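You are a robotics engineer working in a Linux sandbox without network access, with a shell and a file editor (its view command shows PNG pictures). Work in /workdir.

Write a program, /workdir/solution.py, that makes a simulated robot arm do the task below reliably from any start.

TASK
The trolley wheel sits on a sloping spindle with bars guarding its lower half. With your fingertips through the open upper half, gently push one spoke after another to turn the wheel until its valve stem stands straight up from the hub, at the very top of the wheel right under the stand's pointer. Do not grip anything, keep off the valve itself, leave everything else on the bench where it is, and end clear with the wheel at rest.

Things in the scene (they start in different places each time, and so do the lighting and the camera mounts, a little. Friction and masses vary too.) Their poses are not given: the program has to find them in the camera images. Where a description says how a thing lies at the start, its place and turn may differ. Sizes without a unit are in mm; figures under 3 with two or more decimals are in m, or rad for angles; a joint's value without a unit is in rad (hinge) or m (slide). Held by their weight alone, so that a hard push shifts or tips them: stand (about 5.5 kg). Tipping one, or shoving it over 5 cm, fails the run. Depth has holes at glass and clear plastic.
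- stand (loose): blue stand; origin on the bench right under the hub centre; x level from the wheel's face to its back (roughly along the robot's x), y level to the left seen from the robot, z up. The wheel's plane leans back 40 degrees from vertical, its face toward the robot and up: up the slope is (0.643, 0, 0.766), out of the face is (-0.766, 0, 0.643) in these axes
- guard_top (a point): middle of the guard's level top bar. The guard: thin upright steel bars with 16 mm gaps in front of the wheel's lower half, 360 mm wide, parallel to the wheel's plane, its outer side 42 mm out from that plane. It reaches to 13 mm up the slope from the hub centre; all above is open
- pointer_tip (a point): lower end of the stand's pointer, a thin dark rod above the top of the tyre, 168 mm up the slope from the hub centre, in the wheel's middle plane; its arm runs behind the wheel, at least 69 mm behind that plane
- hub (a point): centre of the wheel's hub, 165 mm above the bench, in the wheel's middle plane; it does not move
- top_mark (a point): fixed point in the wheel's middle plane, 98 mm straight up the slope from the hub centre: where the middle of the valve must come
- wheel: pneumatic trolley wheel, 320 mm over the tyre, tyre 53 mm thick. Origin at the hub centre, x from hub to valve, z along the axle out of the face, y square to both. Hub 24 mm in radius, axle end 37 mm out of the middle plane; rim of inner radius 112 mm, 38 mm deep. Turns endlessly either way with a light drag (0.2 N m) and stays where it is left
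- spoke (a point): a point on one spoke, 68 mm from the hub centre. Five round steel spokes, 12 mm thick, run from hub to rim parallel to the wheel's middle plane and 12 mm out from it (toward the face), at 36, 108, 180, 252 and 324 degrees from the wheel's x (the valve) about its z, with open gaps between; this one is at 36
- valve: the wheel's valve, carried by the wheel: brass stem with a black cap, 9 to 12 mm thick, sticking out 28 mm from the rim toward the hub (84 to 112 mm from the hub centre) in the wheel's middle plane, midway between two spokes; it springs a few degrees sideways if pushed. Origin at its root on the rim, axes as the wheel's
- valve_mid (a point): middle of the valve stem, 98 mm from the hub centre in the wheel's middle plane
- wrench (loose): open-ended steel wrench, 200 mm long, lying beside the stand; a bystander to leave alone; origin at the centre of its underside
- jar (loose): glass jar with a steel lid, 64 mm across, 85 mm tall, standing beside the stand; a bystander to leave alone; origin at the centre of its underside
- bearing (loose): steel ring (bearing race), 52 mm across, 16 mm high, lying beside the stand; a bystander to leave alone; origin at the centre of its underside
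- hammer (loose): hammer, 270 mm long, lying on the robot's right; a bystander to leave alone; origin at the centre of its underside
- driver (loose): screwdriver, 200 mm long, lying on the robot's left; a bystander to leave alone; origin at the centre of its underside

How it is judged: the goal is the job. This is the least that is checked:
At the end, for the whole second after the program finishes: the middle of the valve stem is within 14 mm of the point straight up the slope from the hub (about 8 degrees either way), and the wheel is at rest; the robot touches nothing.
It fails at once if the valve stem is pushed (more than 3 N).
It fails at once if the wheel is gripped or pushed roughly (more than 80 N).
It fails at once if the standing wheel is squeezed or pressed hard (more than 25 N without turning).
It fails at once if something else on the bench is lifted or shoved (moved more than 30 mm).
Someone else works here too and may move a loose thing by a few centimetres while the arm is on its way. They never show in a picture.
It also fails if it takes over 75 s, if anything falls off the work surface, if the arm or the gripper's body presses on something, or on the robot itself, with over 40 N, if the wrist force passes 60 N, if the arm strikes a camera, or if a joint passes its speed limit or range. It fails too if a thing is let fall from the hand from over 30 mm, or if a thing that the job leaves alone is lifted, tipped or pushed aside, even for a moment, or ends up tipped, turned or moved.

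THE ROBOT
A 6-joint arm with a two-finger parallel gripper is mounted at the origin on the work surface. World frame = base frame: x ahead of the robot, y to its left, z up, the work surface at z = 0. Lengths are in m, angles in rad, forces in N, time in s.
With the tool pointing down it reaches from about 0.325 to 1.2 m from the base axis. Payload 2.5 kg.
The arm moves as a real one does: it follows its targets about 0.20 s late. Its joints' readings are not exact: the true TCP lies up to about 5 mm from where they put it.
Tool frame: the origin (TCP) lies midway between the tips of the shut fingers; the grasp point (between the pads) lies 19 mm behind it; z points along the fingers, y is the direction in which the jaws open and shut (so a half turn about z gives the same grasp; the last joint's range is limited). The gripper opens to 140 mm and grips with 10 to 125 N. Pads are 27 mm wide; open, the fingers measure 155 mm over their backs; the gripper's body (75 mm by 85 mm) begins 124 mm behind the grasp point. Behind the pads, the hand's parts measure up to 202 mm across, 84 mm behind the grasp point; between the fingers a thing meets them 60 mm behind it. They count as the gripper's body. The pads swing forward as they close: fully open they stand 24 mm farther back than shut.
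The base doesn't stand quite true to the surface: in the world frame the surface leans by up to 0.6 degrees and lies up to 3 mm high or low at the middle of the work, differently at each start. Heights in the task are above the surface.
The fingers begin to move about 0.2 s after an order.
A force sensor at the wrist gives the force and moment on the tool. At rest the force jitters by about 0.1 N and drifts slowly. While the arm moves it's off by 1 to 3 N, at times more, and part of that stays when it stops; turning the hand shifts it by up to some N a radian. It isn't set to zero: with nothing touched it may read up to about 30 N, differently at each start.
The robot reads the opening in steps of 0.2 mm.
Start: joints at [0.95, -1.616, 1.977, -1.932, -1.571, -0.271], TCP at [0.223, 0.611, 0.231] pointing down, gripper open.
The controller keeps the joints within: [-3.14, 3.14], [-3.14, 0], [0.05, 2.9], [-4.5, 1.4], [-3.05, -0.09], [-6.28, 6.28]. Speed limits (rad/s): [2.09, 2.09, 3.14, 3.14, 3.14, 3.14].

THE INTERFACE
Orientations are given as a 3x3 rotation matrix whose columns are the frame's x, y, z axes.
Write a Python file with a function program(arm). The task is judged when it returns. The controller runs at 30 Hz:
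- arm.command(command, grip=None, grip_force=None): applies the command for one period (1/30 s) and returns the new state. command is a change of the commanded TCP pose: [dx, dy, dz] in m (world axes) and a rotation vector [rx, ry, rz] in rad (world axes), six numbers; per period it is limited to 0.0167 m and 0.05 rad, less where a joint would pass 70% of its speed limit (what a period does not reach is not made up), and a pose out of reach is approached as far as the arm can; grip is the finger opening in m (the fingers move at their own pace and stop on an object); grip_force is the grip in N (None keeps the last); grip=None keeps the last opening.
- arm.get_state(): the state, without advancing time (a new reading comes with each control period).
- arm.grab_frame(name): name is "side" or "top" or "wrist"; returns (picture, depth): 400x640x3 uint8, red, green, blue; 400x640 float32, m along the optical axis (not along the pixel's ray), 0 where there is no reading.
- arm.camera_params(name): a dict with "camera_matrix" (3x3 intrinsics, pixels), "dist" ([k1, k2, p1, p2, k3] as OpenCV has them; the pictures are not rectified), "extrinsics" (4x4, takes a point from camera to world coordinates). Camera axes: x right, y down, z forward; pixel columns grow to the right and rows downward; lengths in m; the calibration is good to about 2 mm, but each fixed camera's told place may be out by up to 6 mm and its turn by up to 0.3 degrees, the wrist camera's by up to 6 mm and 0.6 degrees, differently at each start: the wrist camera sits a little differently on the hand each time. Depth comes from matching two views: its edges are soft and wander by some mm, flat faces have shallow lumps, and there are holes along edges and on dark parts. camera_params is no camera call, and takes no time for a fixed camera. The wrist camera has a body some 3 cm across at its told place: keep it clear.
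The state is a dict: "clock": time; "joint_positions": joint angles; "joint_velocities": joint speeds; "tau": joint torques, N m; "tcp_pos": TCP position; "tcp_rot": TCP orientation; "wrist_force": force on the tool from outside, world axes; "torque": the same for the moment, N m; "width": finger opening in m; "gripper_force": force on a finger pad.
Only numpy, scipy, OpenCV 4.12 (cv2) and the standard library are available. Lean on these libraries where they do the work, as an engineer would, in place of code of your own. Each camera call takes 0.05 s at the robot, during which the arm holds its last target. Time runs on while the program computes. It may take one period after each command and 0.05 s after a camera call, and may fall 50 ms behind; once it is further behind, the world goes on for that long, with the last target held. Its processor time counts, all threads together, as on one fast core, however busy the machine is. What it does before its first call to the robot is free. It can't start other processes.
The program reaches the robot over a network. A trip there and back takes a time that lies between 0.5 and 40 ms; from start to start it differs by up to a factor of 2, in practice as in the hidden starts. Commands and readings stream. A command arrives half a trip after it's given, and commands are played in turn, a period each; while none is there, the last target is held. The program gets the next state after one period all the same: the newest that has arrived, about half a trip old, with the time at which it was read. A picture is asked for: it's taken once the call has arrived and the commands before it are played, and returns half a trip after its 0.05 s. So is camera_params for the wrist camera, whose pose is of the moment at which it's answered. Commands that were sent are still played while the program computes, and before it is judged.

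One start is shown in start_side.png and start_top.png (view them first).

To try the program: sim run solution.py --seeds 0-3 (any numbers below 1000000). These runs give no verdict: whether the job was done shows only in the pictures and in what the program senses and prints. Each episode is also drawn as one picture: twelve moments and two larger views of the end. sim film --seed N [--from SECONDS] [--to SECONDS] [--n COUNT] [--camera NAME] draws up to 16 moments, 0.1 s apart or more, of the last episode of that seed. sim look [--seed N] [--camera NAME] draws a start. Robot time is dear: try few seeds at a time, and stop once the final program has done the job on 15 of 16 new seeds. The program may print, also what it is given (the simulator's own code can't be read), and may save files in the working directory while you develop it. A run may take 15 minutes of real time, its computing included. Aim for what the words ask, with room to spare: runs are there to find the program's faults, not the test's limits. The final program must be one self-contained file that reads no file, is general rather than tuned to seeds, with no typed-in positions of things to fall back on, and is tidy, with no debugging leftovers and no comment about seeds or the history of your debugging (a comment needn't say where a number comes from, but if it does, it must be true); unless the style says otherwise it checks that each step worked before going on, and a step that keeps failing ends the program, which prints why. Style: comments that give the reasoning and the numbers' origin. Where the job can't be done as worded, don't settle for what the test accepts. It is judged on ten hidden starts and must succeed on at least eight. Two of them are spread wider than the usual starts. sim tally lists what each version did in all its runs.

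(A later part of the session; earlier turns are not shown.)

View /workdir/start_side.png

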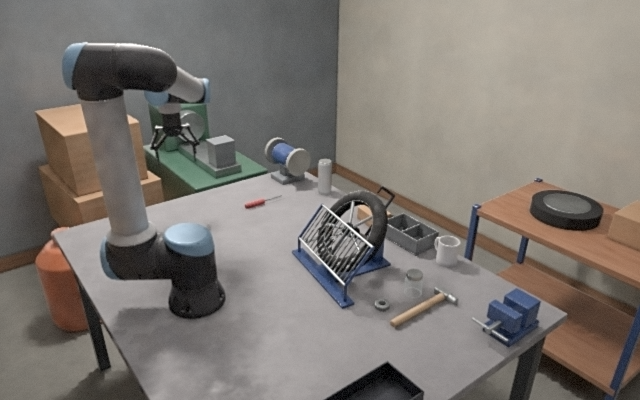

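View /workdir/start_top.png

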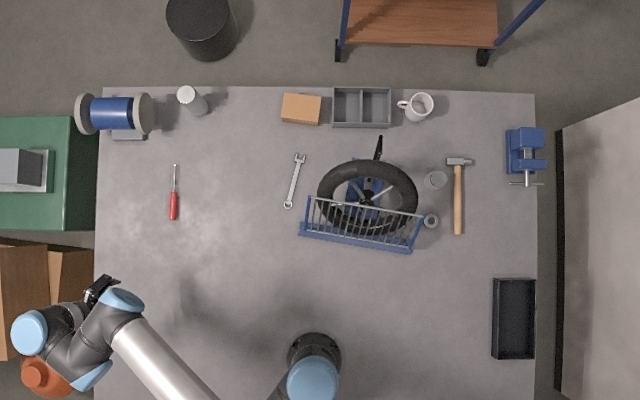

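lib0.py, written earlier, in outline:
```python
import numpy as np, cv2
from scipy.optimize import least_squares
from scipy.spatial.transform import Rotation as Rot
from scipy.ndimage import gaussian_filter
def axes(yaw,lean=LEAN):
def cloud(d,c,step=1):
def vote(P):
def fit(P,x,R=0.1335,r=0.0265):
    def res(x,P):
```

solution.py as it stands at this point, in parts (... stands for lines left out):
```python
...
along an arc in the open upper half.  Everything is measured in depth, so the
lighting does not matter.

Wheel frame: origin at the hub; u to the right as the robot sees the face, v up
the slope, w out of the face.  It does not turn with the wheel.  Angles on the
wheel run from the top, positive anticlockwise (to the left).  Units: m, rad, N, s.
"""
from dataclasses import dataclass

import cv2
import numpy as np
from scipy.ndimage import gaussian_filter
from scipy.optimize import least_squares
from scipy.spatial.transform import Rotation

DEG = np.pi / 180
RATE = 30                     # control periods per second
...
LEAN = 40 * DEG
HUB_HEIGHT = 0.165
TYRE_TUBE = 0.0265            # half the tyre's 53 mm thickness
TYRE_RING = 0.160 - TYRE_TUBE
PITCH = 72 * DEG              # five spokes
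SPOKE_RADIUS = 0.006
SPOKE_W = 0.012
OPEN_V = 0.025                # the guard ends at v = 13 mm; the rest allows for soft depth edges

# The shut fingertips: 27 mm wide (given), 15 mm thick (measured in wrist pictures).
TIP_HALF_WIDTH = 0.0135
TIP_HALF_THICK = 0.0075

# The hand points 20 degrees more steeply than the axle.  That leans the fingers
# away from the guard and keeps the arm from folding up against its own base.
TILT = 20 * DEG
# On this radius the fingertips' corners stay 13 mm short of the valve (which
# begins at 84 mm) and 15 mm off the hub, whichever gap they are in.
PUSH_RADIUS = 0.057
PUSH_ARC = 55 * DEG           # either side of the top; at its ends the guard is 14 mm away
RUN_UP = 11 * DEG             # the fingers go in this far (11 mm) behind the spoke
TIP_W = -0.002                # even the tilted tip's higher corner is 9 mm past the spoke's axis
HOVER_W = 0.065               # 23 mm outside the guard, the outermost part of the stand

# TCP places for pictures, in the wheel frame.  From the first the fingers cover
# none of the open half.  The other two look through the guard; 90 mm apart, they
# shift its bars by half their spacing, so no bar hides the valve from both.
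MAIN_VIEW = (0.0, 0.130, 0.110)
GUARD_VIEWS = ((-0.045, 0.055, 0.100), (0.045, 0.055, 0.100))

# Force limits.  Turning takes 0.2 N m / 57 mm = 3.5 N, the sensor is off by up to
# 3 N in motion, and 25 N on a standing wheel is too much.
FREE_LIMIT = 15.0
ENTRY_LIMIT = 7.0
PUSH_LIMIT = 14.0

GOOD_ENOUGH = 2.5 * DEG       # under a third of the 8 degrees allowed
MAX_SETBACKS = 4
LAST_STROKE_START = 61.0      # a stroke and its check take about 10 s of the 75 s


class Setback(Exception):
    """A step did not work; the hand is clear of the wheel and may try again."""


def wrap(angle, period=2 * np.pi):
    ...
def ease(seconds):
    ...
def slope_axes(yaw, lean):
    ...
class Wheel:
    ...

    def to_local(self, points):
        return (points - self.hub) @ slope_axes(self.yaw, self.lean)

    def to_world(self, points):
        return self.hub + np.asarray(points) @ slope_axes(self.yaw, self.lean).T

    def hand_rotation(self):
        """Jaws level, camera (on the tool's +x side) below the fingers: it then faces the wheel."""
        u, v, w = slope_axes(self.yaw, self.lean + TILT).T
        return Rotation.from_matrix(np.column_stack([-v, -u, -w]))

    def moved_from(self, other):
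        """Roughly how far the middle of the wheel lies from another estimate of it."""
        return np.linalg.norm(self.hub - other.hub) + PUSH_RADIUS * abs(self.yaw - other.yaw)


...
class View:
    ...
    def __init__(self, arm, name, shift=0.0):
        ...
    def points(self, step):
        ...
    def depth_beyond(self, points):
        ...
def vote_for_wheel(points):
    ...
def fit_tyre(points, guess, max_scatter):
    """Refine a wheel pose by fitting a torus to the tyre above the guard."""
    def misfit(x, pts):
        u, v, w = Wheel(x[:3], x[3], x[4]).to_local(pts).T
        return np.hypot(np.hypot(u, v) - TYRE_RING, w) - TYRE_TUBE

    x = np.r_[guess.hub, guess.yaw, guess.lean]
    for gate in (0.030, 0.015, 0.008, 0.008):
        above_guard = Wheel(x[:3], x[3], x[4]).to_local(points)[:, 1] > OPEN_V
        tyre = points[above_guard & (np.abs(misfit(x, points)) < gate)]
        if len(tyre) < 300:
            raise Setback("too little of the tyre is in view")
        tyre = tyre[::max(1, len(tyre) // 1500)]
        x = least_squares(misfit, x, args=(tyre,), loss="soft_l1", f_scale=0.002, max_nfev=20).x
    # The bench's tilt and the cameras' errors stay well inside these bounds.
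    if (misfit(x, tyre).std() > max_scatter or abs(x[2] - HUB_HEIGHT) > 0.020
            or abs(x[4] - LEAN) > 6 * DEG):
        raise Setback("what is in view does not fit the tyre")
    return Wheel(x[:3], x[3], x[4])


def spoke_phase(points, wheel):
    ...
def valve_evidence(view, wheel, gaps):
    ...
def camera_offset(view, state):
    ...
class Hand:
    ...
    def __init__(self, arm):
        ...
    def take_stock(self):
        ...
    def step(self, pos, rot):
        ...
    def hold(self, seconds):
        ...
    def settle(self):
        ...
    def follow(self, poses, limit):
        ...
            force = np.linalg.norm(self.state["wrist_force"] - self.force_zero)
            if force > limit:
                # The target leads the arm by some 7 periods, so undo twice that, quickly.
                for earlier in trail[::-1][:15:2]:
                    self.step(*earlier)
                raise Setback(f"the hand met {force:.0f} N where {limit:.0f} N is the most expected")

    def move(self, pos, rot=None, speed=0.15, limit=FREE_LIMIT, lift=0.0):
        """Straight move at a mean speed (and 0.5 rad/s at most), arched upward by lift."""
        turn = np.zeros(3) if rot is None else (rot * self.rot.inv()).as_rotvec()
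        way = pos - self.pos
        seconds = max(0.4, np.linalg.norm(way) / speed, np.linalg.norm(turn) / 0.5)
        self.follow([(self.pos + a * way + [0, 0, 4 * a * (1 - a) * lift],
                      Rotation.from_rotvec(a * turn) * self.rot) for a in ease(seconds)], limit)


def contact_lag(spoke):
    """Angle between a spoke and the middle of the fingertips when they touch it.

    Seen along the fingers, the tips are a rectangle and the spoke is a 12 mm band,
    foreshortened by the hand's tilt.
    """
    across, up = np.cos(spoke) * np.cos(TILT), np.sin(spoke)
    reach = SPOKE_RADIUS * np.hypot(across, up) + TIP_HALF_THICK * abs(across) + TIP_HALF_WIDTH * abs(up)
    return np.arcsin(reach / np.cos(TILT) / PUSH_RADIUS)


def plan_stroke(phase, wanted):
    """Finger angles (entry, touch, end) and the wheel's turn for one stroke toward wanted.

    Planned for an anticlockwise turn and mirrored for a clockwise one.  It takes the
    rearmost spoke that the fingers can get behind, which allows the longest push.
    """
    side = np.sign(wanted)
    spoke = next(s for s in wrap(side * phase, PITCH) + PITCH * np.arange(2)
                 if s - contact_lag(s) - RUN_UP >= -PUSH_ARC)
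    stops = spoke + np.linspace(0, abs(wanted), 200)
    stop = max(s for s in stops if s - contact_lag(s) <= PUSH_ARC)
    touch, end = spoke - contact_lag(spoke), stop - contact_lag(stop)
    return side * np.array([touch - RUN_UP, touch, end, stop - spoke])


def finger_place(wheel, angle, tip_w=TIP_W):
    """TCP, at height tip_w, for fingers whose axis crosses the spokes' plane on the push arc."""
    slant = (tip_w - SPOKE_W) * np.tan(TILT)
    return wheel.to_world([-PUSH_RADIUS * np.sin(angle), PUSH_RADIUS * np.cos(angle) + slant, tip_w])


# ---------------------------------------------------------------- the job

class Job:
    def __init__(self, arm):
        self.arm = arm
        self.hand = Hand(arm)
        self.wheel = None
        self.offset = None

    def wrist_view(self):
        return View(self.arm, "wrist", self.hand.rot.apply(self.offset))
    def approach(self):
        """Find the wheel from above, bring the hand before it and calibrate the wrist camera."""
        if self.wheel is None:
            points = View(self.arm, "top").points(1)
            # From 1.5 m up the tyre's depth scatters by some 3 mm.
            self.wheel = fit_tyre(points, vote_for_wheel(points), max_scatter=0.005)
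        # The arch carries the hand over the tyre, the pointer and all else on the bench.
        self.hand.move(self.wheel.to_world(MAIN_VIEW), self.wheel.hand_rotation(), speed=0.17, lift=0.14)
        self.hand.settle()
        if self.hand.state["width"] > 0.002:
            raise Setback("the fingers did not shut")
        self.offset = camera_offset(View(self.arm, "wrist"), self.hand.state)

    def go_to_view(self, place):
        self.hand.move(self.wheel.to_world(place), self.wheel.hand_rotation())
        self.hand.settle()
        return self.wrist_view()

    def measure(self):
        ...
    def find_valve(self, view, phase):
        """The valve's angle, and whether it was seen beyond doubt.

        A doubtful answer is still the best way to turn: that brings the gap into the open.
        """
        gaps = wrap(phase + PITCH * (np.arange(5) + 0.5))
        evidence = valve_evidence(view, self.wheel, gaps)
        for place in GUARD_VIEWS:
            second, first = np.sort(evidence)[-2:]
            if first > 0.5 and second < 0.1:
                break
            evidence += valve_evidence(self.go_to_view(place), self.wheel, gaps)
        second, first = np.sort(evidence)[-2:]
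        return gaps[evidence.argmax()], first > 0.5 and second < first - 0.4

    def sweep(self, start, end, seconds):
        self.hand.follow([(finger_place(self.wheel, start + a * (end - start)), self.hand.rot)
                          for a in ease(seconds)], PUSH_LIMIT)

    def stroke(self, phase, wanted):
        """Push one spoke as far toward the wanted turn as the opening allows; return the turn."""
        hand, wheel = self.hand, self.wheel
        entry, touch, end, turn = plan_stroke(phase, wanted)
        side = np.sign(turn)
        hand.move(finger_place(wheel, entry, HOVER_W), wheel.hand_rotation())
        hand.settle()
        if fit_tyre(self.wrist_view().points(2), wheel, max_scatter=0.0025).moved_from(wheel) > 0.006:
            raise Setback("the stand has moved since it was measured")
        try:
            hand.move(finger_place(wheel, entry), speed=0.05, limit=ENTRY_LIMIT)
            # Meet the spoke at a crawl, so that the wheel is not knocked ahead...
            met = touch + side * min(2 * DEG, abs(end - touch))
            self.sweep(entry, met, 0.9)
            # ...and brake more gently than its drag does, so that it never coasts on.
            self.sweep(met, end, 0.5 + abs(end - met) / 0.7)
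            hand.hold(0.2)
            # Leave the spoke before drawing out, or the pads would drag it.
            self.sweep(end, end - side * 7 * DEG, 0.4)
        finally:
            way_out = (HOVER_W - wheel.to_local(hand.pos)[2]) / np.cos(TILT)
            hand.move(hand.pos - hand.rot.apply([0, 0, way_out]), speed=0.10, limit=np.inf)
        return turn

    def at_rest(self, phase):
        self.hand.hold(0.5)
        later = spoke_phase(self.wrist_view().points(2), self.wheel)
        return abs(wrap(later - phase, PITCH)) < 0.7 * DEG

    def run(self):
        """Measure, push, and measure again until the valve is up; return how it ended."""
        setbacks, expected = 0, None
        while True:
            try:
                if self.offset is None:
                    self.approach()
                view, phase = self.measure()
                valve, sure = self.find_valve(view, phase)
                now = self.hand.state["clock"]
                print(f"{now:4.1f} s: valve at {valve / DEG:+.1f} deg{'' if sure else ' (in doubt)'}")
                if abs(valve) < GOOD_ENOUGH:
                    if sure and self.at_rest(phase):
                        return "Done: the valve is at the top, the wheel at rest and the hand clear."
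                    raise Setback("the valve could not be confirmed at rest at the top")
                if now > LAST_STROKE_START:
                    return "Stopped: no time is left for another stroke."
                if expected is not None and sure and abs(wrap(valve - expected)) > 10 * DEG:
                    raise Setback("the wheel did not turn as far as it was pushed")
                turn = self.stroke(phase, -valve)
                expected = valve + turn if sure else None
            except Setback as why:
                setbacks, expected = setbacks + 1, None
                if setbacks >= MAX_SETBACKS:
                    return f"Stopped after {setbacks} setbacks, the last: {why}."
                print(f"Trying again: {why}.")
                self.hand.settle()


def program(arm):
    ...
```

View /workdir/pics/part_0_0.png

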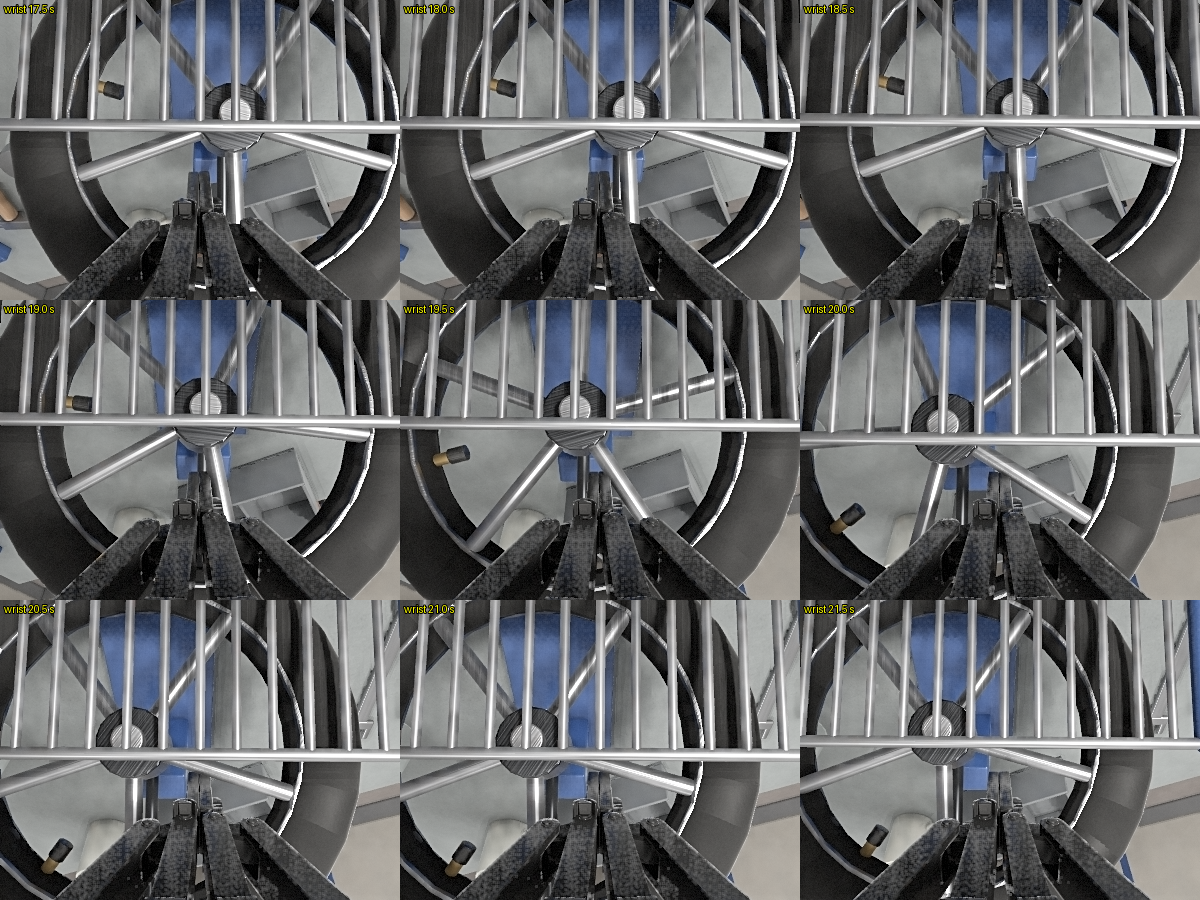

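```bash
cd /workdir; python3 - <<'E'
s=open('solution.py').read()
def rep(a,b):
    global s
    assert s.count(a)==1,a
    s=s.replace(a,b)
rep('''# Force limits.  Turning takes 0.2 N m / 57 mm = 3.5 N, the sensor is off by up to
# 3 N in motion, and 25 N on a standing wheel is too much.
''','''# The fingers yield about 2 mm (measured) before the wheel follows them.
GIVE = 2.3 * DEG

# Force limits.  The sensor is off by up to 3 N in motion.  The drag alone takes
# 0.2 N m / 57 mm = 3.5 N; with the wheel's inertia and the pads' friction a push
# measures about 10 N.  On a standing wheel 25 N is too much.
''')
rep("PUSH_LIMIT = 14.0","PUSH_LIMIT = 18.0")
rep("LAST_STROKE_START = 61.0      # a stroke and its check take about 10 s of the 75 s","LAST_STROKE_START = 60.0      # a stroke and its check take up to 14 s of the 75 s")
rep("abs(x[4] - LEAN) > 6 * DEG","abs(x[4] - LEAN) > 10 * DEG")
rep('''limit=FREE_LIMIT, lift=0.0):
        """Straight move at a mean speed (and 0.5 rad/s at most), arched upward by lift."""''','''limit=FREE_LIMIT, arch=0.0):
        """Move at a mean speed (and 0.5 rad/s at most), bowed upward by arch times the length."""''')
rep('''        seconds = max(0.4, np.linalg.norm(way) / speed,''','''        lift = arch * np.linalg.norm(way)
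        seconds = max(0.4, np.linalg.norm(way) / speed,''')
rep("lift=0.14","arch=0.2")
rep('''def plan_stroke(phase, wanted):''','''def plan_stroke(phase, wanted, give):''')
rep('''    stops = spoke + np.linspace(0, abs(wanted), 200)
    stop = max(s for s in stops if s - contact_lag(s) <= PUSH_ARC)
    touch, end = spoke - contact_lag(spoke), stop - contact_lag(stop)
    return side * np.array([touch - RUN_UP, touch, end, stop - spoke])''','''    turns = np.linspace(0, abs(wanted), 200)
    ends = spoke + turns - contact_lag(spoke + turns) + give
    last = np.nonzero(ends <= PUSH_ARC)[0][-1]
    touch = spoke - contact_lag(spoke)
    return side * np.array([touch - RUN_UP, touch, ends[last], turns[last]])''')
rep('''        self.offset = None

''','''        self.offset = None
        self.give = {1: GIVE, -1: GIVE}     # by direction of turn

''')
rep('''        entry, touch, end, turn = plan_stroke(phase, wanted)
        side = np.sign(turn)
''','''        side = np.sign(wanted)
        entry, touch, end, turn = plan_stroke(phase, wanted, self.give[side])
''')
rep("0.5 + abs(end - met) / 0.7","0.5 + abs(end - met) / 0.45")
rep("first > 0.5 and second < first - 0.4","first > 0.3 and second < first - 0.5")
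rep('''    def run(self):''','''    def review_stroke(self, start, turn, valve):
        """Check that the valve went where the stroke should have taken it."""
        side = np.sign(turn)
        shortfall = side * wrap(start + turn - valve)
        if abs(shortfall) > 10 * DEG:
            raise Setback("the wheel did not turn as far as it was pushed")
        # The finishing strokes all end at the same place, so one that missed tells the next.
        if abs(start + turn) < DEG:
            self.give[side] = np.clip(self.give[side] + shortfall, -2 * DEG, 10 * DEG)

    def run(self):''')
rep("setbacks, expected = 0, None","setbacks, last_stroke = 0, None")
rep('''                if expected is not None and sure and abs(wrap(valve - expected)) > 10 * DEG:
                    raise Setback("the wheel did not turn as far as it was pushed")
                turn = self.stroke(phase, -valve)
                expected = valve + turn if sure else None
''','''                if last_stroke and sure:
                    self.review_stroke(*last_stroke, valve)
                turn = self.stroke(phase, -valve)
                last_stroke = (valve, turn) if sure else None
''')
rep("setbacks, expected = setbacks + 1, None","setbacks, last_stroke = setbacks + 1, None")
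open('solution.py','w').write(s)
E
cat solution.py dbg_tail.py > dbg.py; sim run dbg.py --seeds 3-7
```

```text
seed 3: ran (34.4 s, 0.13 s of it while the program computed)
  peaks (forces smoothed over 0.04 s; joint_speed as a share of its limit): {'wrist_N': 10.38, 'joint_speed': 0.45}
  printed:
         ev [   3.   75.  147. -141.  -69.] [-0.63 -0.92  0.   -0.05 -0.92] [549.  22. 162.] 7.8
         ev [   3.   75.  147. -141.  -69.] [-0.05 -0.95  0.68 -0.08 -0.88] [549.  22. 162.] 7.8
     6.8 s: valve at +147.0 deg
         ev [  31.  103.  175. -113.  -41.] [-1.    0.5   0.   -0.55 -1.  ] [549.  22. 162.] 7.7
         ev [  31.  103.  175. -113.  -41.] [ 0.    0.45 -0.9  -0.37 -0.78] [549.  22. 162.] 7.7
    15.9 s: valve at +103.1 deg
         ev [  31.  103.  175. -113.  -41.] [ 0.72 -0.58  0.   -0.57 -1.  ] [549.  22. 162.] 7.7
    24.8 s: valve at +30.9 deg
         ev [  72.  144. -144.  -72.   -0.] [-1.   -0.03 -0.05 -0.97  0.73] [549.  22. 162.] 7.8
    32.1 s: valve at -0.5 deg
    Done: the valve is at the top, the wheel at rest and the hand clear.
      lim 15.0 [1.9, 0.3, 1.8, 1.6, 1.8, 2.3, 1.7, 1.5, 1.7, 1.9]
      lim 7.0 [0.9, 1.2, 0.8]
      lim 18.0 [1.2, 12.4, 6.5, 6.6, 13.0, 6.6, 5.7, 8.7, 6.3]
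    id 4598
seed 4: ran (34.27 s, 0.18 s of it while the program computed)
  peaks (forces smoothed over 0.04 s; joint_speed as a share of its limit): {'wrist_N': 9.22, 'joint_speed': 0.31}
  printed:
         ev [  45.  117. -171.  -99.  -27.] [-1.   -0.55  0.   -0.43 -1.  ] [589. -34. 161.] -35.9
         ev [  45.  117. -171.  -99.  -27.] [-0.47 -0.78  0.95 -0.65 -0.92] [589. -34. 161.] -35.9
     6.8 s: valve at -170.8 deg
         ev [  40.  112. -176. -104.  -32.] [-1.   -0.68  0.    0.52 -1.  ] [589. -34. 161.] -36.0
    15.7 s: valve at -103.9 deg
         ev [  40.  112. -176. -104.  -32.] [-0.98 -0.77  0.   -0.65  0.75] [589. -34. 161.] -36.0
    24.6 s: valve at -31.6 deg
         ev [   1.   73.  145. -143.  -71.] [ 0.97 -0.97  0.   -0.02 -1.  ] [589. -34. 161.] -36.0
    32.0 s: valve at +0.5 deg
    Done: the valve is at the top, the wheel at rest and the hand clear.
      lim 15.0 [1.9, 0.4, 1.4, 1.3, 1.8, 1.3, 1.5, 1.8, 1.4]
      lim 7.0 [1.1, 1.1, 0.9]
      lim 18.0 [7.0, 10.4, 6.7, 6.4, 9.8, 5.9, 6.5, 8.8, 6.4]
    id 5366
seed 5: ran (32.94 s, 0.23 s of it while the program computed)
  peaks (forces smoothed over 0.04 s; joint_speed as a share of its limit): {'wrist_N': 8.91, 'joint_speed': 0.45}
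  printed:
         ev [  71.  143. -145.  -73.   -1.] [-1.    0.13 -0.03 -0.98 -0.85] [516.  17. 159.] 1.1
         ev [  71.  143. -145.  -73.   -1.] [-0.9   0.92 -0.02 -0.92  0.  ] [516.  17. 159.] 1.1
     6.6 s: valve at +143.1 deg
         ev [  31.  103.  175. -113.  -41.] [-1.    0.57  0.   -0.57 -0.98] [516.  18. 159.] 1.1
    14.4 s: valve at +103.0 deg
         ev [  30.  102.  174. -114.  -42.] [ 0.8  -0.55  0.   -0.73 -0.97] [516.  18. 159.] 1.1
    23.4 s: valve at +30.5 deg
         ev [   0.   72.  144. -144.  -72.] [ 0.93 -0.95  0.   -0.02 -1.  ] [516.  18. 159.] 1.1
    30.7 s: valve at +0.3 deg
    Done: the valve is at the top, the wheel at rest and the hand clear.
      lim 15.0 [1.9, 0.3, 2.3, 1.9, 1.3, 1.6, 1.7, 1.2, 1.3]
      lim 7.0 [0.9, 1.0, 1.1]
      lim 18.0 [0.7, 9.9, 6.4, 0.6, 9.7, 5.9, 0.6, 8.0, 6.1]
    id 5553
seed 6: ran (34.76 s, 0.23 s of it while the program computed)
  peaks (forces smoothed over 0.04 s; joint_speed as a share of its limit): {'wrist_N': 11.19, 'joint_speed': 0.55}
  printed:
         ev [   1.   73.  145. -143.  -71.] [-0.5  -1.    0.    0.22 -1.  ] [446. -96. 168.] -1.4
         ev [   1.   73.  145. -143.  -71.] [-0.03 -0.95 -0.78  0.25 -0.88] [446. -96. 168.] -1.4
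         ev [   1.   73.  145. -143.  -71.] [ 0.   -0.82 -0.13  0.75 -1.  ] [446. -96. 168.] -1.4
     8.2 s: valve at -142.6 deg
         ev [  39.  111. -177. -105.  -33.] [-1.   -0.7   0.    0.63 -1.  ] [446. -95. 168.] -1.5
    16.1 s: valve at -104.5 deg
         ev [  40.  112. -176. -104.  -32.] [-1.   -0.75  0.   -0.67  0.95] [446. -95. 168.] -1.4
    25.1 s: valve at -32.4 deg
         ev [  70.  142. -146.  -74.   -2.] [-1.   -0.28  0.   -0.93  0.87] [446. -95. 168.] -1.4
    32.5 s: valve at -1.8 deg
    Done: the valve is at the top, the wheel at rest and the hand clear.
      lim 15.0 [1.6, 0.2, 1.6, 1.8, 1.5, 1.6, 1.6, 1.6, 1.8, 1.7]
      lim 7.0 [1.0, 0.9, 0.8]
      lim 18.0 [0.6, 9.9, 6.0, 0.5, 11.7, 5.6, 0.6, 8.8, 5.6]
    id 3269
seed 7: ran (33.87 s, 0.26 s of it while the program computed)
  peaks (forces smoothed over 0.04 s; joint_speed as a share of its limit): {'wrist_N': 9.12, 'joint_speed': 0.38}
  printed:
         ev [  18.   90.  162. -126.  -54.] [-0.98  0.02  0.   -0.15 -1.  ] [557. 161. 165.] 3.9
         ev [  18.   90.  162. -126.  -54.] [ 0.   -0.1   0.6  -0.35 -0.92] [557. 161. 165.] 3.9
     6.7 s: valve at +162.4 deg
         ev [  33.  105.  177. -111.  -39.] [-1.    0.53  0.   -0.9  -1.  ] [557. 161. 165.] 3.9
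    15.1 s: valve at +105.1 deg
         ev [  33.  105.  177. -111.  -39.] [ 0.72 -0.7   0.   -0.8  -1.  ] [557. 161. 165.] 3.9
    24.1 s: valve at +33.1 deg
         ev [   0.   72.  144. -144.  -72.] [ 0.83 -1.   -0.02 -0.2  -1.  ] [557. 161. 165.] 3.9
    31.6 s: valve at +0.3 deg
    Done: the valve is at the top, the wheel at rest and the hand clear.
      lim 15.0 [1.8, 0.4, 1.7, 2.1, 1.7, 1.7, 2.1, 1.8, 1.6]
      lim 7.0 [0.7, 0.8, 0.9]
      lim 18.0 [0.4, 9.7, 6.3, 0.8, 10.1, 6.2, 0.7, 8.5, 6.4]
    id 5047
seed 3 drawn, picture: /workdir/pics/film_16_3.png
seed 4 drawn, picture: /workdir/pics/film_16_4.png
seed 5 drawn, picture: /workdir/pics/film_16_5.png
seed 6 drawn, picture: /workdir/pics/film_16_6.png
seed 7 drawn, picture: /workdir/pics/film_16_7.png
5 run
```

View /workdir/pics/film_16_6.png

```bash
cd /workdir; cat > t3.py <<'E'
import pickle,glob,numpy as np,lib0
from solution import *
np.set_printoptions(precision=2,suppress=True,linewidth=170)
class A:
    def __init__(s,f): s.f=f
    def grab_frame(s,n): return s.f[:2]
    def camera_params(s,n): return s.f[2]
for f in sorted(glob.glob('d/r_*.pkl')):
    st,fr=pickle.load(open(f,'rb'))
    P=View(A(fr[0]),'').points(1);t=fit_tyre(P,vote_for_wheel(P),.005)
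    q=t.to_local(P);m=np.hypot(np.hypot(q[:,0],q[:,1])-TYRE_RING,q[:,2])-TYRE_TUBE;sc=m[(abs(m)<.008)&(q[:,1]>.025)].std()
    off=camera_offset(View(A(fr[1]),''),fr[1][3])
    P=View(A(fr[2]),'',fr[2][3]['tcp_rot']@off).points(2);w=fit_tyre(P,vote_for_wheel(P[::4]),.0025)
    Q=np.array([s['joint_positions'] for s in st])
    print(f,w.hub*1000,(w.hub-t.hub)*1000,round((w.yaw-t.yaw)/DEG,1),round(t.lean/DEG,1),round(sc*1000,1),off*1000,'\n    ',Q.min(0),Q.max(0))
E
python3 t3.py
```

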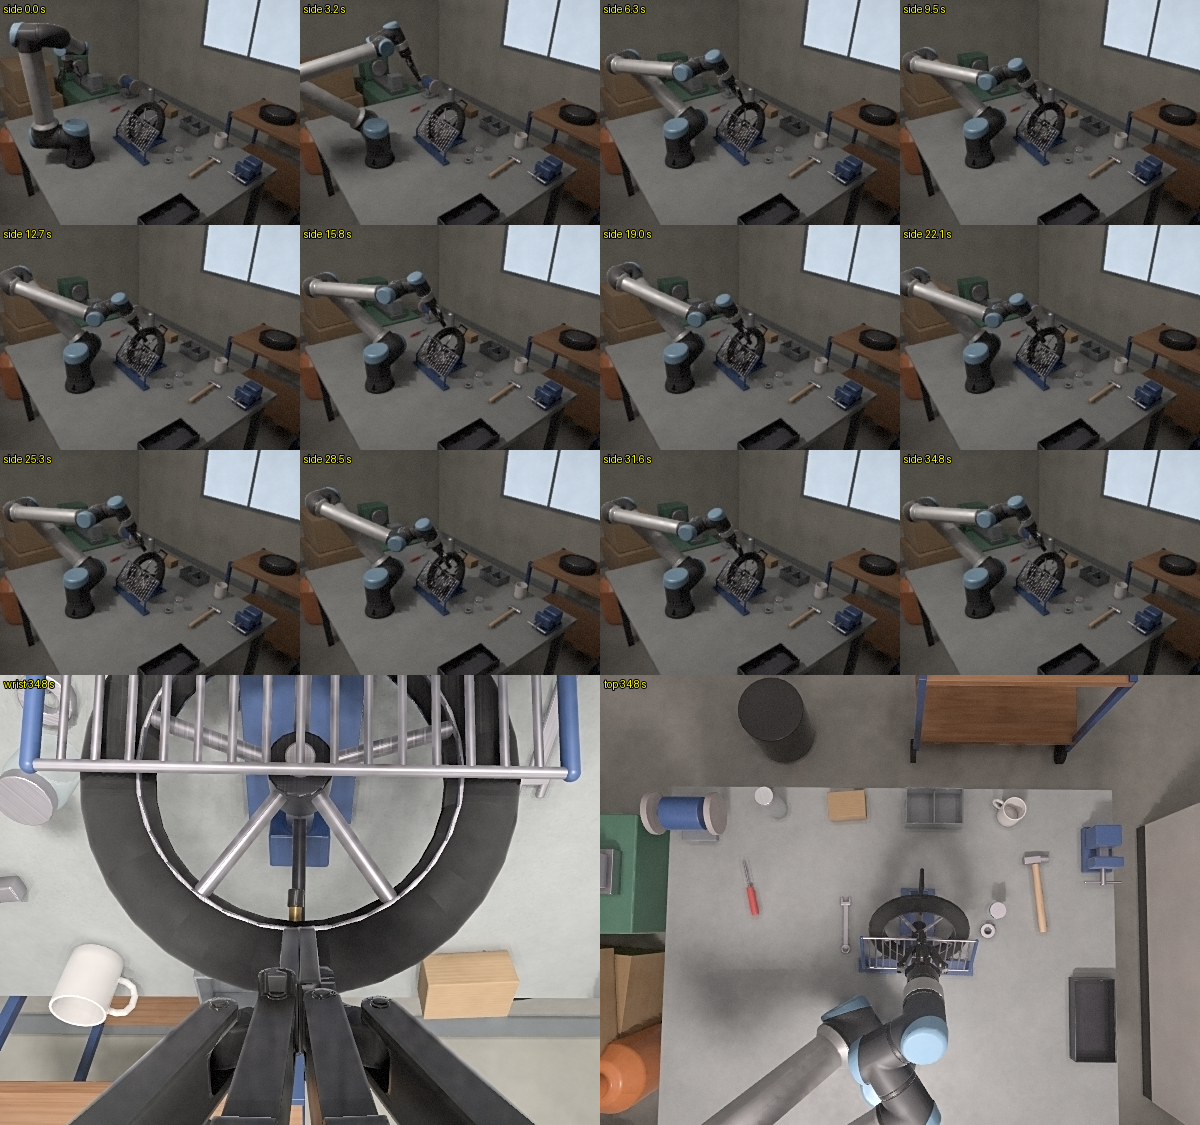

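```text
d/r_3086.pkl [588.71 -85.63 164.2 ] [-2.6  -1.8   0.69] -0.7 40.9 3.3 [ 3.92 -3.15  0.  ] 
     [-0.48 -2.07  1.92 -2.73 -1.84 -3.12] [ 0.95 -1.62  2.43 -1.6  -1.57 -0.27]
d/r_3269.pkl [445.84 -95.55 168.39] [-2.71  6.33  6.01] -0.3 38.9 3.1 [ 1.48 -3.56  0.  ] 
     [-1.27 -2.62  1.96 -2.26 -1.81 -4.34] [ 0.95 -1.62  2.63 -1.61 -1.08 -0.27]
d/r_4057.pkl [574.04 -78.08 159.1 ] [-4.42  3.9  -0.79] -0.5 37.0 3.1 [ 4.45 -2.66  0.  ] 
     [-0.56 -2.17  1.93 -2.73 -1.86 -3.35] [ 0.95 -1.62  2.47 -1.63 -1.45 -0.27]
d/r_4598.pkl [548.66  21.84 162.31] [-2.75  7.76 -3.06] -1.3 37.6 3.3 [-0.02 -1.87  0.  ] 
     [-0.62 -2.27  1.94 -2.57 -1.82 -3.83] [ 0.95 -1.62  2.53 -1.7  -1.21 -0.27]
d/r_5047.pkl [557.01 161.07 164.63] [ 1.37  3.16 -3.  ] -0.3 39.1 3.1 [ 1.37 -0.19  0.  ] 
     [-0.19 -2.1   1.91 -2.7  -1.84 -3.37] [ 0.95 -1.62  2.51 -1.72 -1.44 -0.27]
d/r_5366.pkl [589.38 -33.69 160.86] [ 4.79 -0.08 -1.72] -0.5 36.3 3.2 [-1.12 -1.61  0.  ] 
     [-0.31 -2.05  1.88 -2.7  -1.94 -2.86] [ 0.95 -1.62  2.42 -1.56 -1.57 -0.27]
d/r_5553.pkl [515.8   17.44 158.84] [3.77 0.46 0.24] -0.4 40.6 3.1 [-3.76 -2.77  0.  ] 
     [-0.64 -2.33  1.94 -2.56 -1.81 -3.74] [ 0.95 -1.62  2.58 -1.68 -1.26 -0.27]
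d/r_7952.pkl [573.1   33.49 162.84] [ -0.05 -10.85   6.88] -0.4 38.7 3.1 [2.59 2.26 0.  ] 
     [-0.62 -2.21  1.95 -2.42 -1.77 -4.18] [ 0.95 -1.62  2.44 -1.75 -1.11 -0.27]
```

```bash
cd /workdir; python3 - <<'E'
s=open('solution.py').read()
def rep(a,b):
    global s
    assert s.count(a)==1,a
    s=s.replace(a,b)
rep('''# The hand points 20 degrees more steeply than the axle.  That leans the fingers
# away from the guard and keeps the arm from folding up against its own base.
TILT = 20 * DEG
''','''# The hand points more steeply than the axle, which leans the fingers away from the
# guard.  At 20 degrees the wrist camera sees the wheel nearly face on.  A stand near
# the robot needs more: the wrist's centre, 0.36 m behind the TCP, cannot come within
# 0.174 m of the base axis (the arm has a UR10e's geometry) and is kept well outside that.
TILTS = np.arange(20, 36) * DEG
WRIST_BEHIND_TCP = 0.36
WRIST_KEEP_OUT = 0.25

''')
rep('''TIP_W = -0.002                # even the tilted tip's higher corner is 9 mm past the spoke's axis
''','''TIP_CORNER_W = 0.003          # the tilted tip's shallower corner goes 9 mm past the spoke's axis
''')
rep('''stay 13 mm short of the valve (which
# begins at 84 mm) and 15 mm off the hub, whichever gap they are in.''','''stay over 10 mm from both the valve (which
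# begins at 84 mm) and the hub, whichever gap they are in.''')
rep("at its ends the guard is 14 mm away","at its ends the guard is still 14 mm away")
rep('''    def hand_rotation(self):
        """Jaws level, camera (on the tool's +x side) below the fingers: it then faces the wheel."""
        u, v, w = slope_axes(self.yaw, self.lean + TILT).T
        return Rotation.from_matrix(np.column_stack([-v, -u, -w]))
''','''    @cached_property
    def tilt(self):
        """The hand's least tilt that keeps the wrist off the base in the nearest views."""
        for tilt in TILTS:
            back = slope_axes(self.yaw, self.lean + tilt)[:, 2]
            wrists = self.to_world(GUARD_VIEWS) + WRIST_BEHIND_TCP * back
            if np.hypot(wrists[:, 0], wrists[:, 1]).min() > WRIST_KEEP_OUT:
                break
        return tilt

    def hand_rotation(self):
        """Jaws level, camera (on the tool's +x side) below the fingers: it then faces the wheel."""
        u, v, w = slope_axes(self.yaw, self.lean + self.tilt).T
        return Rotation.from_matrix(np.column_stack([-v, -u, -w]))

    def view_place(self, view):
        """TCP for a view; a steeper hand moves up the slope so as to see the same part."""
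        u, v, w = view
        return self.to_world([u, v + w * np.tan(self.tilt - TILTS[0]), w])

    def finger_place(self, angle, tip_w=None):
        """TCP for fingers whose axis crosses the spokes' plane on the push arc.

        The tip is at height tip_w, or by default at pushing depth.
        """
        if tip_w is None:
            tip_w = TIP_CORNER_W - TIP_HALF_WIDTH * np.sin(self.tilt)
        slant = (tip_w - SPOKE_W) * np.tan(self.tilt)
        return self.to_world([-PUSH_RADIUS * np.sin(angle), PUSH_RADIUS * np.cos(angle) + slant, tip_w])
''')
rep("from dataclasses import dataclass\n","from dataclasses import dataclass\nfrom functools import cached_property\n")
i=s.index("def finger_place(wheel");j=s.index("# ---------------------------------------------------------------- the job")
s=s[:i]+s[j:]
rep("def contact_lag(spoke):","def contact_lag(spoke, tilt):")
rep("np.cos(spoke) * np.cos(TILT)","np.cos(spoke) * np.cos(tilt)")
rep("reach / np.cos(TILT)","reach / np.cos(tilt)")
rep("def plan_stroke(phase, wanted, give):","def plan_stroke(phase, wanted, give, tilt):")
rep("contact_lag(s) ","contact_lag(s, tilt) ");rep("contact_lag(spoke + turns)","contact_lag(spoke + turns, tilt)");rep("spoke - contact_lag(spoke)\n","spoke - contact_lag(spoke, tilt)\n")
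rep("self.give[side])\n","self.give[side], wheel.tilt)\n")
rep("self.wheel.to_world(MAIN_VIEW)","self.wheel.view_place(MAIN_VIEW)")
rep("self.wheel.to_world(place)","self.wheel.view_place(place)")
rep("finger_place(self.wheel, start","self.wheel.finger_place(start")
rep("finger_place(wheel, entry, HOVER_W)","wheel.finger_place(entry, HOVER_W)")
rep("finger_place(wheel, entry)","wheel.finger_place(entry)")
rep("/ np.cos(TILT)","/ np.cos(wheel.tilt)")
open('solution.py','w').write(s)
E
grep -n "TILT\b" solution.py
cat > t4.py <<'E'
from solution import *
import lib0
np.set_printoptions(precision=2,suppress=True,linewidth=170)
X=np.array([[0,1,0,0],[-1,0,0,0],[0,0,1,.243],[0,0,0,1.]])
q0=np.array([0.95,-1.616,1.977,-1.932,-1.571,-0.271])
def ik(q,p,R):
    for _ in range(3):
        F=[np.diag([-1.,-1,1,1])]+lib0.fk(q);T=F[-1]@X
        J=np.array([np.r_[np.cross(f[:3,2],T[:3,3]-f[:3,3]),f[:3,2]] for f in F[:6]]).T
        q=q+np.linalg.solve(J,np.r_[p-T[:3,3],Rotation.from_matrix(R@T[:3,:3].T).as_rotvec()])
    return q
class Arm:
    def __init__(s): s.q=q0.copy();T=lib0.fk(q0)[-1]@X;s.p=T[:3,3];s.R=T[:3,:3];s.Q=[s.q]
    def get_state(s): return dict(tcp_pos=s.p,tcp_rot=s.R,wrist_force=np.zeros(3))
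    def command(s,c,**k): s.p=s.p+c[:3];s.R=Rotation.from_rotvec(c[3:]).as_matrix()@s.R;s.q=ik(s.q,s.p,s.R);s.Q.append(s.q);return s.get_state()
for x,y in[(.38,0),(.41,-.15),(.41,.15),(.45,0),(.72,.2),(.6,-.25)]:
  for yaw in(-45,0,45):
    w=Wheel(np.array([x,y,.165]),yaw*DEG);a=Arm();h=Hand(a);h.move(w.view_place(MAIN_VIEW),w.hand_rotation(),speed=.17,arch=.2)
    for v in GUARD_VIEWS:h.move(w.view_place(v))
    h.move(w.finger_place(-.95,HOVER_W));h.move(w.finger_place(-.95));h.move(w.finger_place(.95),speed=.05);h.move(w.view_place(MAIN_VIEW))
    Q=np.array(a.Q);print(x,y,yaw,round(w.tilt/DEG),Q.min(0),Q.max(0),round((abs(np.diff(Q,axis=0))*30/[2.09,2.09,3.14,3.14,3.14,3.14]).max(),2))
for t in(20,35):
  for ph in range(-36,37,12): print(t,ph,plan_stroke(ph*DEG,3.,10*DEG,t*DEG)/DEG)
E
python3 t4.py
```

```text
0.38 0 -45 32 [-0.55 -2.5   1.93 -2.21 -1.78 -2.91] [ 0.95 -1.62  2.59 -1.48 -1.57 -0.27] 0.43
0.38 0 0 35 [-0.88 -2.49  1.96 -2.04 -1.69 -4.01] [ 0.95 -1.62  2.55 -1.56 -1.37 -0.27] 0.49
0.38 0 45 32 [-1.   -2.5   1.98 -1.93 -1.67 -4.93] [ 0.95 -1.62  2.53 -1.34 -1.26 -0.27] 0.48
0.41 -0.15 -45 26 [-0.96 -2.51  1.93 -2.41 -1.82 -3.3 ] [ 0.95 -1.62  2.61 -1.44 -1.5  -0.27] 0.51
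0.41 -0.15 0 27 [-1.3  -2.52  1.96 -2.09 -1.74 -4.41] [ 0.95 -1.62  2.58 -1.54 -1.19 -0.27] 0.53
0.41 -0.15 45 20 [-1.41 -2.57  1.98 -1.93 -1.73 -5.4 ] [ 0.95 -1.62  2.47 -1.19 -1.08 -0.27] 0.79
0.41 0.15 -45 20 [ 0.2  -2.22  1.9  -2.36 -2.07 -2.23] [ 0.95 -1.62  2.57 -1.56 -1.57 -0.27] 0.3
0.41 0.15 0 27 [-0.32 -2.5   1.94 -2.38 -1.79 -3.44] [ 0.95 -1.62  2.6  -1.68 -1.45 -0.27] 0.49
0.41 0.15 45 26 [-0.62 -2.52  1.97 -2.06 -1.72 -4.53] [ 0.95 -1.62  2.58 -1.58 -1.16 -0.27] 0.4
0.45 0 -45 20 [-0.33 -2.38  1.91 -2.53 -1.95 -2.74] [ 0.95 -1.62  2.63 -1.52 -1.57 -0.27] 0.31
0.45 0 0 24 [-0.91 -2.52  1.95 -2.35 -1.79 -4.  ] [ 0.95 -1.62  2.6  -1.64 -1.22 -0.27] 0.49
0.45 0 45 20 [-1.09 -2.46  1.97 -1.94 -1.74 -5.06] [ 0.95 -1.62  2.54 -1.37 -1.05 -0.27] 0.53
0.72 0.2 -45 20 [ 0.18 -1.68  1.72 -2.51 -2.04 -2.25] [ 0.95 -1.38  2.13 -1.58 -1.57 -0.27] 0.24
0.72 0.2 0 20 [-0.04 -1.8   1.83 -2.77 -1.84 -3.18] [ 0.95 -1.51  2.24 -1.71 -1.55 -0.27] 0.37
0.72 0.2 45 20 [-0.28 -1.91  1.91 -2.55 -1.74 -4.14] [ 0.95 -1.51  2.23 -1.81 -1.12 -0.27] 0.37
0.6 -0.25 -45 20 [-0.72 -2.07  1.87 -2.75 -1.85 -3.09] [ 0.95 -1.62  2.4  -1.47 -1.57 -0.27] 0.28
0.6 -0.25 0 20 [-1.03 -2.21  1.93 -2.56 -1.77 -4.11] [ 0.95 -1.62  2.39 -1.58 -1.13 -0.27] 0.41
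0.6 -0.25 45 20 [-1.06 -2.28  1.95 -2.02 -1.71 -5.02] [ 0.95 -1.55  2.22 -1.63 -1.05 -0.27] 0.54
20 -36 [ 3.76 14.76 54.75 31.96]
20 -24 [-54.22 -43.22  54.34  91.56]
20 -12 [-39.66 -28.66  54.24  79.47]
20 0 [-24.7  -13.7   54.15  67.37]
20 12 [-15.66  -4.66  54.94  56.14]
20 24 [-6.22  4.78 54.84 44.05]
20 36 [ 3.76 14.76 54.75 31.96]
35 -36 [ 2.03 13.03 54.28 34.55]
35 -24 [12.07 23.07 54.19 22.46]
35 -12 [-40.17 -29.17  54.66  82.92]
35 0 [-24.7  -13.7   54.56  70.83]
35 12 [-16.17  -5.17  54.47  58.74]
35 24 [-7.32  3.68 54.38 46.64]
35 36 [ 2.03 13.03 54.28 34.55]
```

```bash
cd /workdir; cat solution.py dbg_tail.py > stress.py; cat >> stress.py <<'E'
WRIST_KEEP_OUT=9
_fit=fit_tyre
def fit_tyre(p,g,max_scatter):
    w=_fit(p,g,max_scatter)
    return Wheel(w.hub+[.035,.035,0],w.yaw+8*DEG,w.lean) if max_scatter>.004 else w
E
sim run stress.py --seeds 6-8
```

```text
seed 6: ran (45.63 s, 0.15 s of it while the program computed)
  peaks (forces smoothed over 0.04 s; joint_speed as a share of its limit): {'wrist_N': 11.94, 'joint_speed': 0.45}
  printed:
         ev [   2.   74.  146. -142.  -70.] [-0.95 -1.    0.23  0.87 -1.  ] [447. -96. 169.] -1.8
         ev [   2.   74.  146. -142.  -70.] [-0.15 -1.   -0.35  0.32 -0.87] [447. -96. 169.] -1.8
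     7.9 s: valve at -141.7 deg
         ev [  41.  113. -175. -103.  -31.] [-1.   -0.53  0.1   0.12 -0.98] [448. -95. 168.] -1.7
         ev [  41.  113. -175. -103.  -31.] [-0.02 -0.68  0.08  0.77 -0.98] [448. -95. 168.] -1.7
         ev [  41.  113. -175. -103.  -31.] [-1.    0.18 -0.05  0.42  0.  ] [448. -95. 168.] -1.7
    18.5 s: valve at -102.9 deg
         ev [  41.  113. -175. -103.  -31.] [-1.   -0.37  0.15 -0.02  0.82] [447. -95. 168.] -1.7
         ev [  41.  113. -175. -103.  -31.] [ 0.   -0.6   0.02 -0.7   0.87] [447. -95. 168.] -1.7
         ev [  41.  113. -175. -103.  -31.] [-0.97  0.03 -0.13 -0.4   0.  ] [447. -95. 168.] -1.7
    30.1 s: valve at -31.0 deg
         ev [  70.  142. -146.  -74.   -2.] [-0.95  0.12  0.35 -1.    0.9 ] [447. -95. 169.] -1.7
         ev [  70.  142. -146.  -74.   -2.] [-0.98 -0.67 -0.12 -0.93  0.  ] [447. -95. 169.] -1.7
         ev [  70.  142. -146.  -74.   -2.] [-0.9   0.35 -0.17 -1.    0.03] [447. -95. 169.] -1.7
    40.1 s: valve at -1.9 deg
    Trying again: the valve could not be confirmed at rest at the top.
         ev [  70.  142. -146.  -74.   -2.] [-0.98  0.08  0.23 -1.    0.97] [447. -95. 168.] -1.7
         ev [  70.  142. -146.  -74.   -2.] [-0.9  -0.48 -0.2  -0.93  0.  ] [447. -95. 168.] -1.7
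    43.4 s: valve at -1.9 deg
    Done: the valve is at the top, the wheel at rest and the hand clear.
      lim 15.0 [1.8, 0.4, 1.3, 1.5, 1.4, 1.8, 1.7, 1.7, 1.3, 1.8, 1.9, 1.7, 1.7, 1.1, 1.6, 1.7, 2.0, 1.7]
      lim 7.0 [0.7, 0.9, 1.1]
      lim 18.0 [0.6, 10.6, 9.6, 0.5, 16.6, 8.6, 0.6, 9.4, 6.2]
    id 3269
seed 7: ran (39.17 s, 0.08 s of it while the program computed)
  peaks (forces smoothed over 0.04 s; joint_speed as a share of its limit): {'wrist_N': 10.79, 'joint_speed': 0.36}
  printed:
         ev [  18.   90.  162. -126.  -54.] [-1.   -0.98  0.4   0.2  -1.  ] [558. 161. 164.] 3.6
         ev [  18.   90.  162. -126.  -54.] [ 0.   -0.18  0.78 -0.52 -1.  ] [558. 161. 164.] 3.6
     7.8 s: valve at +162.4 deg
         ev [  31.  103.  175. -113.  -41.] [-1.    0.25  0.23 -0.53 -0.98] [558. 161. 165.] 3.6
         ev [  31.  103.  175. -113.  -41.] [ 0.    0.32 -0.23 -0.03 -1.  ] [558. 161. 165.] 3.6
    17.8 s: valve at +103.4 deg
         ev [  30.  102.  174. -114.  -42.] [ 0.75 -0.03  0.3  -0.45 -1.  ] [558. 161. 165.] 3.6
         ev [  30.  102.  174. -114.  -42.] [ 0.   -0.28 -0.37  0.02 -1.  ] [558. 161. 165.] 3.6
    28.2 s: valve at +30.4 deg
         ev [   2.   74.  146. -142.  -70.] [ 0.92 -1.    0.27 -0.13 -1.  ] [558. 161. 165.] 3.6
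         ev [   2.   74.  146. -142.  -70.] [ 0.1  -1.   -0.6   0.17 -0.98] [558. 161. 165.] 3.6
    36.9 s: valve at +1.6 deg
    Done: the valve is at the top, the wheel at rest and the hand clear.
      lim 15.0 [1.7, 0.2, 1.3, 1.4, 1.8, 1.7, 1.7, 1.3, 1.8, 1.6, 1.7, 1.8, 1.9]
      lim 7.0 [0.7, 1.0, 0.9]
      lim 18.0 [0.7, 11.3, 8.1, 0.5, 11.0, 7.7, 0.5, 8.4, 6.1]
    id 5047
seed 8: ran (55.09 s, 0.28 s of it while the program computed)
  peaks (forces smoothed over 0.04 s; joint_speed as a share of its limit): {'wrist_N': 11.35, 'joint_speed': 0.36}
  printed:
         ev [  64.  136. -152.  -80.   -8.] [-1.   -0.12  0.48 -0.97 -0.95] [534. 159. 162.] 8.3
         ev [  64.  136. -152.  -80.   -8.] [-0.85 -0.32  1.   -1.    0.  ] [534. 159. 162.] 8.3
     8.0 s: valve at -151.7 deg
         ev [  42.  114. -174. -102.  -30.] [-1.   -0.67  0.22  0.13 -1.  ] [533. 159. 162.] 8.3
         ev [  42.  114. -174. -102.  -30.] [-0.15 -0.58 -0.05  0.68 -1.  ] [533. 159. 162.] 8.3
         ev [  42.  114. -174. -102.  -30.] [-0.97  0.17  0.13  0.37  0.  ] [533. 159. 162.] 8.3
    19.0 s: valve at -102.3 deg
         ev [  41.  113. -175. -103.  -31.] [-1.   -0.7   0.2   0.02  0.75] [533. 160. 162.] 8.3
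         ev [  41.  113. -175. -103.  -31.] [-0.12 -0.65 -0.03 -0.48  0.78] [533. 160. 162.] 8.3
         ev [  41.  113. -175. -103.  -31.] [-1.    0.07  0.   -0.58  0.  ] [533. 160. 162.] 8.3
    30.6 s: valve at -30.6 deg
         ev [   1.   73.  145. -143.  -71.] [ 0.83 -0.97  0.4   0.27 -1.  ] [533. 160. 162.] 8.3
         ev [   1.   73.  145. -143.  -71.] [ 0.08 -0.95 -0.4   0.1  -0.98] [533. 160. 162.] 8.3
         ev [   1.   73.  145. -143.  -71.] [ 0.   -0.8  -0.02 -0.6  -0.98] [533. 160. 162.] 8.3
    40.7 s: valve at +1.2 deg
    Trying again: the valve could not be confirmed at rest at the top.
         ev [   1.   73.  145. -143.  -71.] [ 1.   -0.97  0.38  0.07 -1.  ] [534. 160. 162.] 8.3
         ev [   1.   73.  145. -143.  -71.] [ 0.07 -0.95 -0.47  0.05 -1.  ] [534. 160. 162.] 8.3
         ev [   1.   73.  145. -143.  -71.] [ 0.   -0.8   0.02 -0.65 -0.98] [534. 160. 162.] 8.3
    45.2 s: valve at +1.3 deg
    Trying again: the valve could not be confirmed at rest at the top.
         ev [   1.   73.  145. -143.  -71.] [ 0.85 -1.    0.4   0.03 -1.  ] [534. 160. 162.] 8.3
         ev [   1.   73.  145. -143.  -71.] [ 0.12 -0.93 -0.5   0.1  -1.  ] [534. 160. 162.] 8.3
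         ev [   1.   73.  145. -143.  -71.] [ 0.   -0.78  0.03 -0.43 -1.  ] [534. 160. 162.] 8.3
    49.6 s: valve at +1.2 deg
    Trying again: the valve could not be confirmed at rest at the top.
         ev [   1.   73.  145. -143.  -71.] [ 0.88 -1.    0.35  0.15 -1.  ] [533. 160. 162.] 8.3
         ev [   1.   73.  145. -143.  -71.] [ 0.07 -0.97 -0.37 -0.07 -0.98] [533. 160. 162.] 8.3
    52.8 s: valve at +1.1 deg
    Done: the valve is at the top, the wheel at rest and the hand clear.
      lim 15.0 [1.8, 0.4, 0.9, 1.4, 1.7, 2.2, 1.8, 1.4, 1.2, 1.7, 1.5, 1.6, 1.5, 1.4, 1.5, 1.9, 1.7, 1.8, 1.9, 1.9, 1.8, 1.8, 1.8, 1.6]
      lim 7.0 [0.8, 0.7, 1.0]
      lim 18.0 [1.7, 11.8, 8.3, 8.8, 13.9, 8.3, 8.7, 9.7, 6.5]
    id 2565
seed 6 drawn, picture: /workdir/pics/film_19_6.png
seed 7 drawn, picture: /workdir/pics/film_19_7.png
seed 8 drawn, picture: /workdir/pics/film_19_8.png
3 run
```

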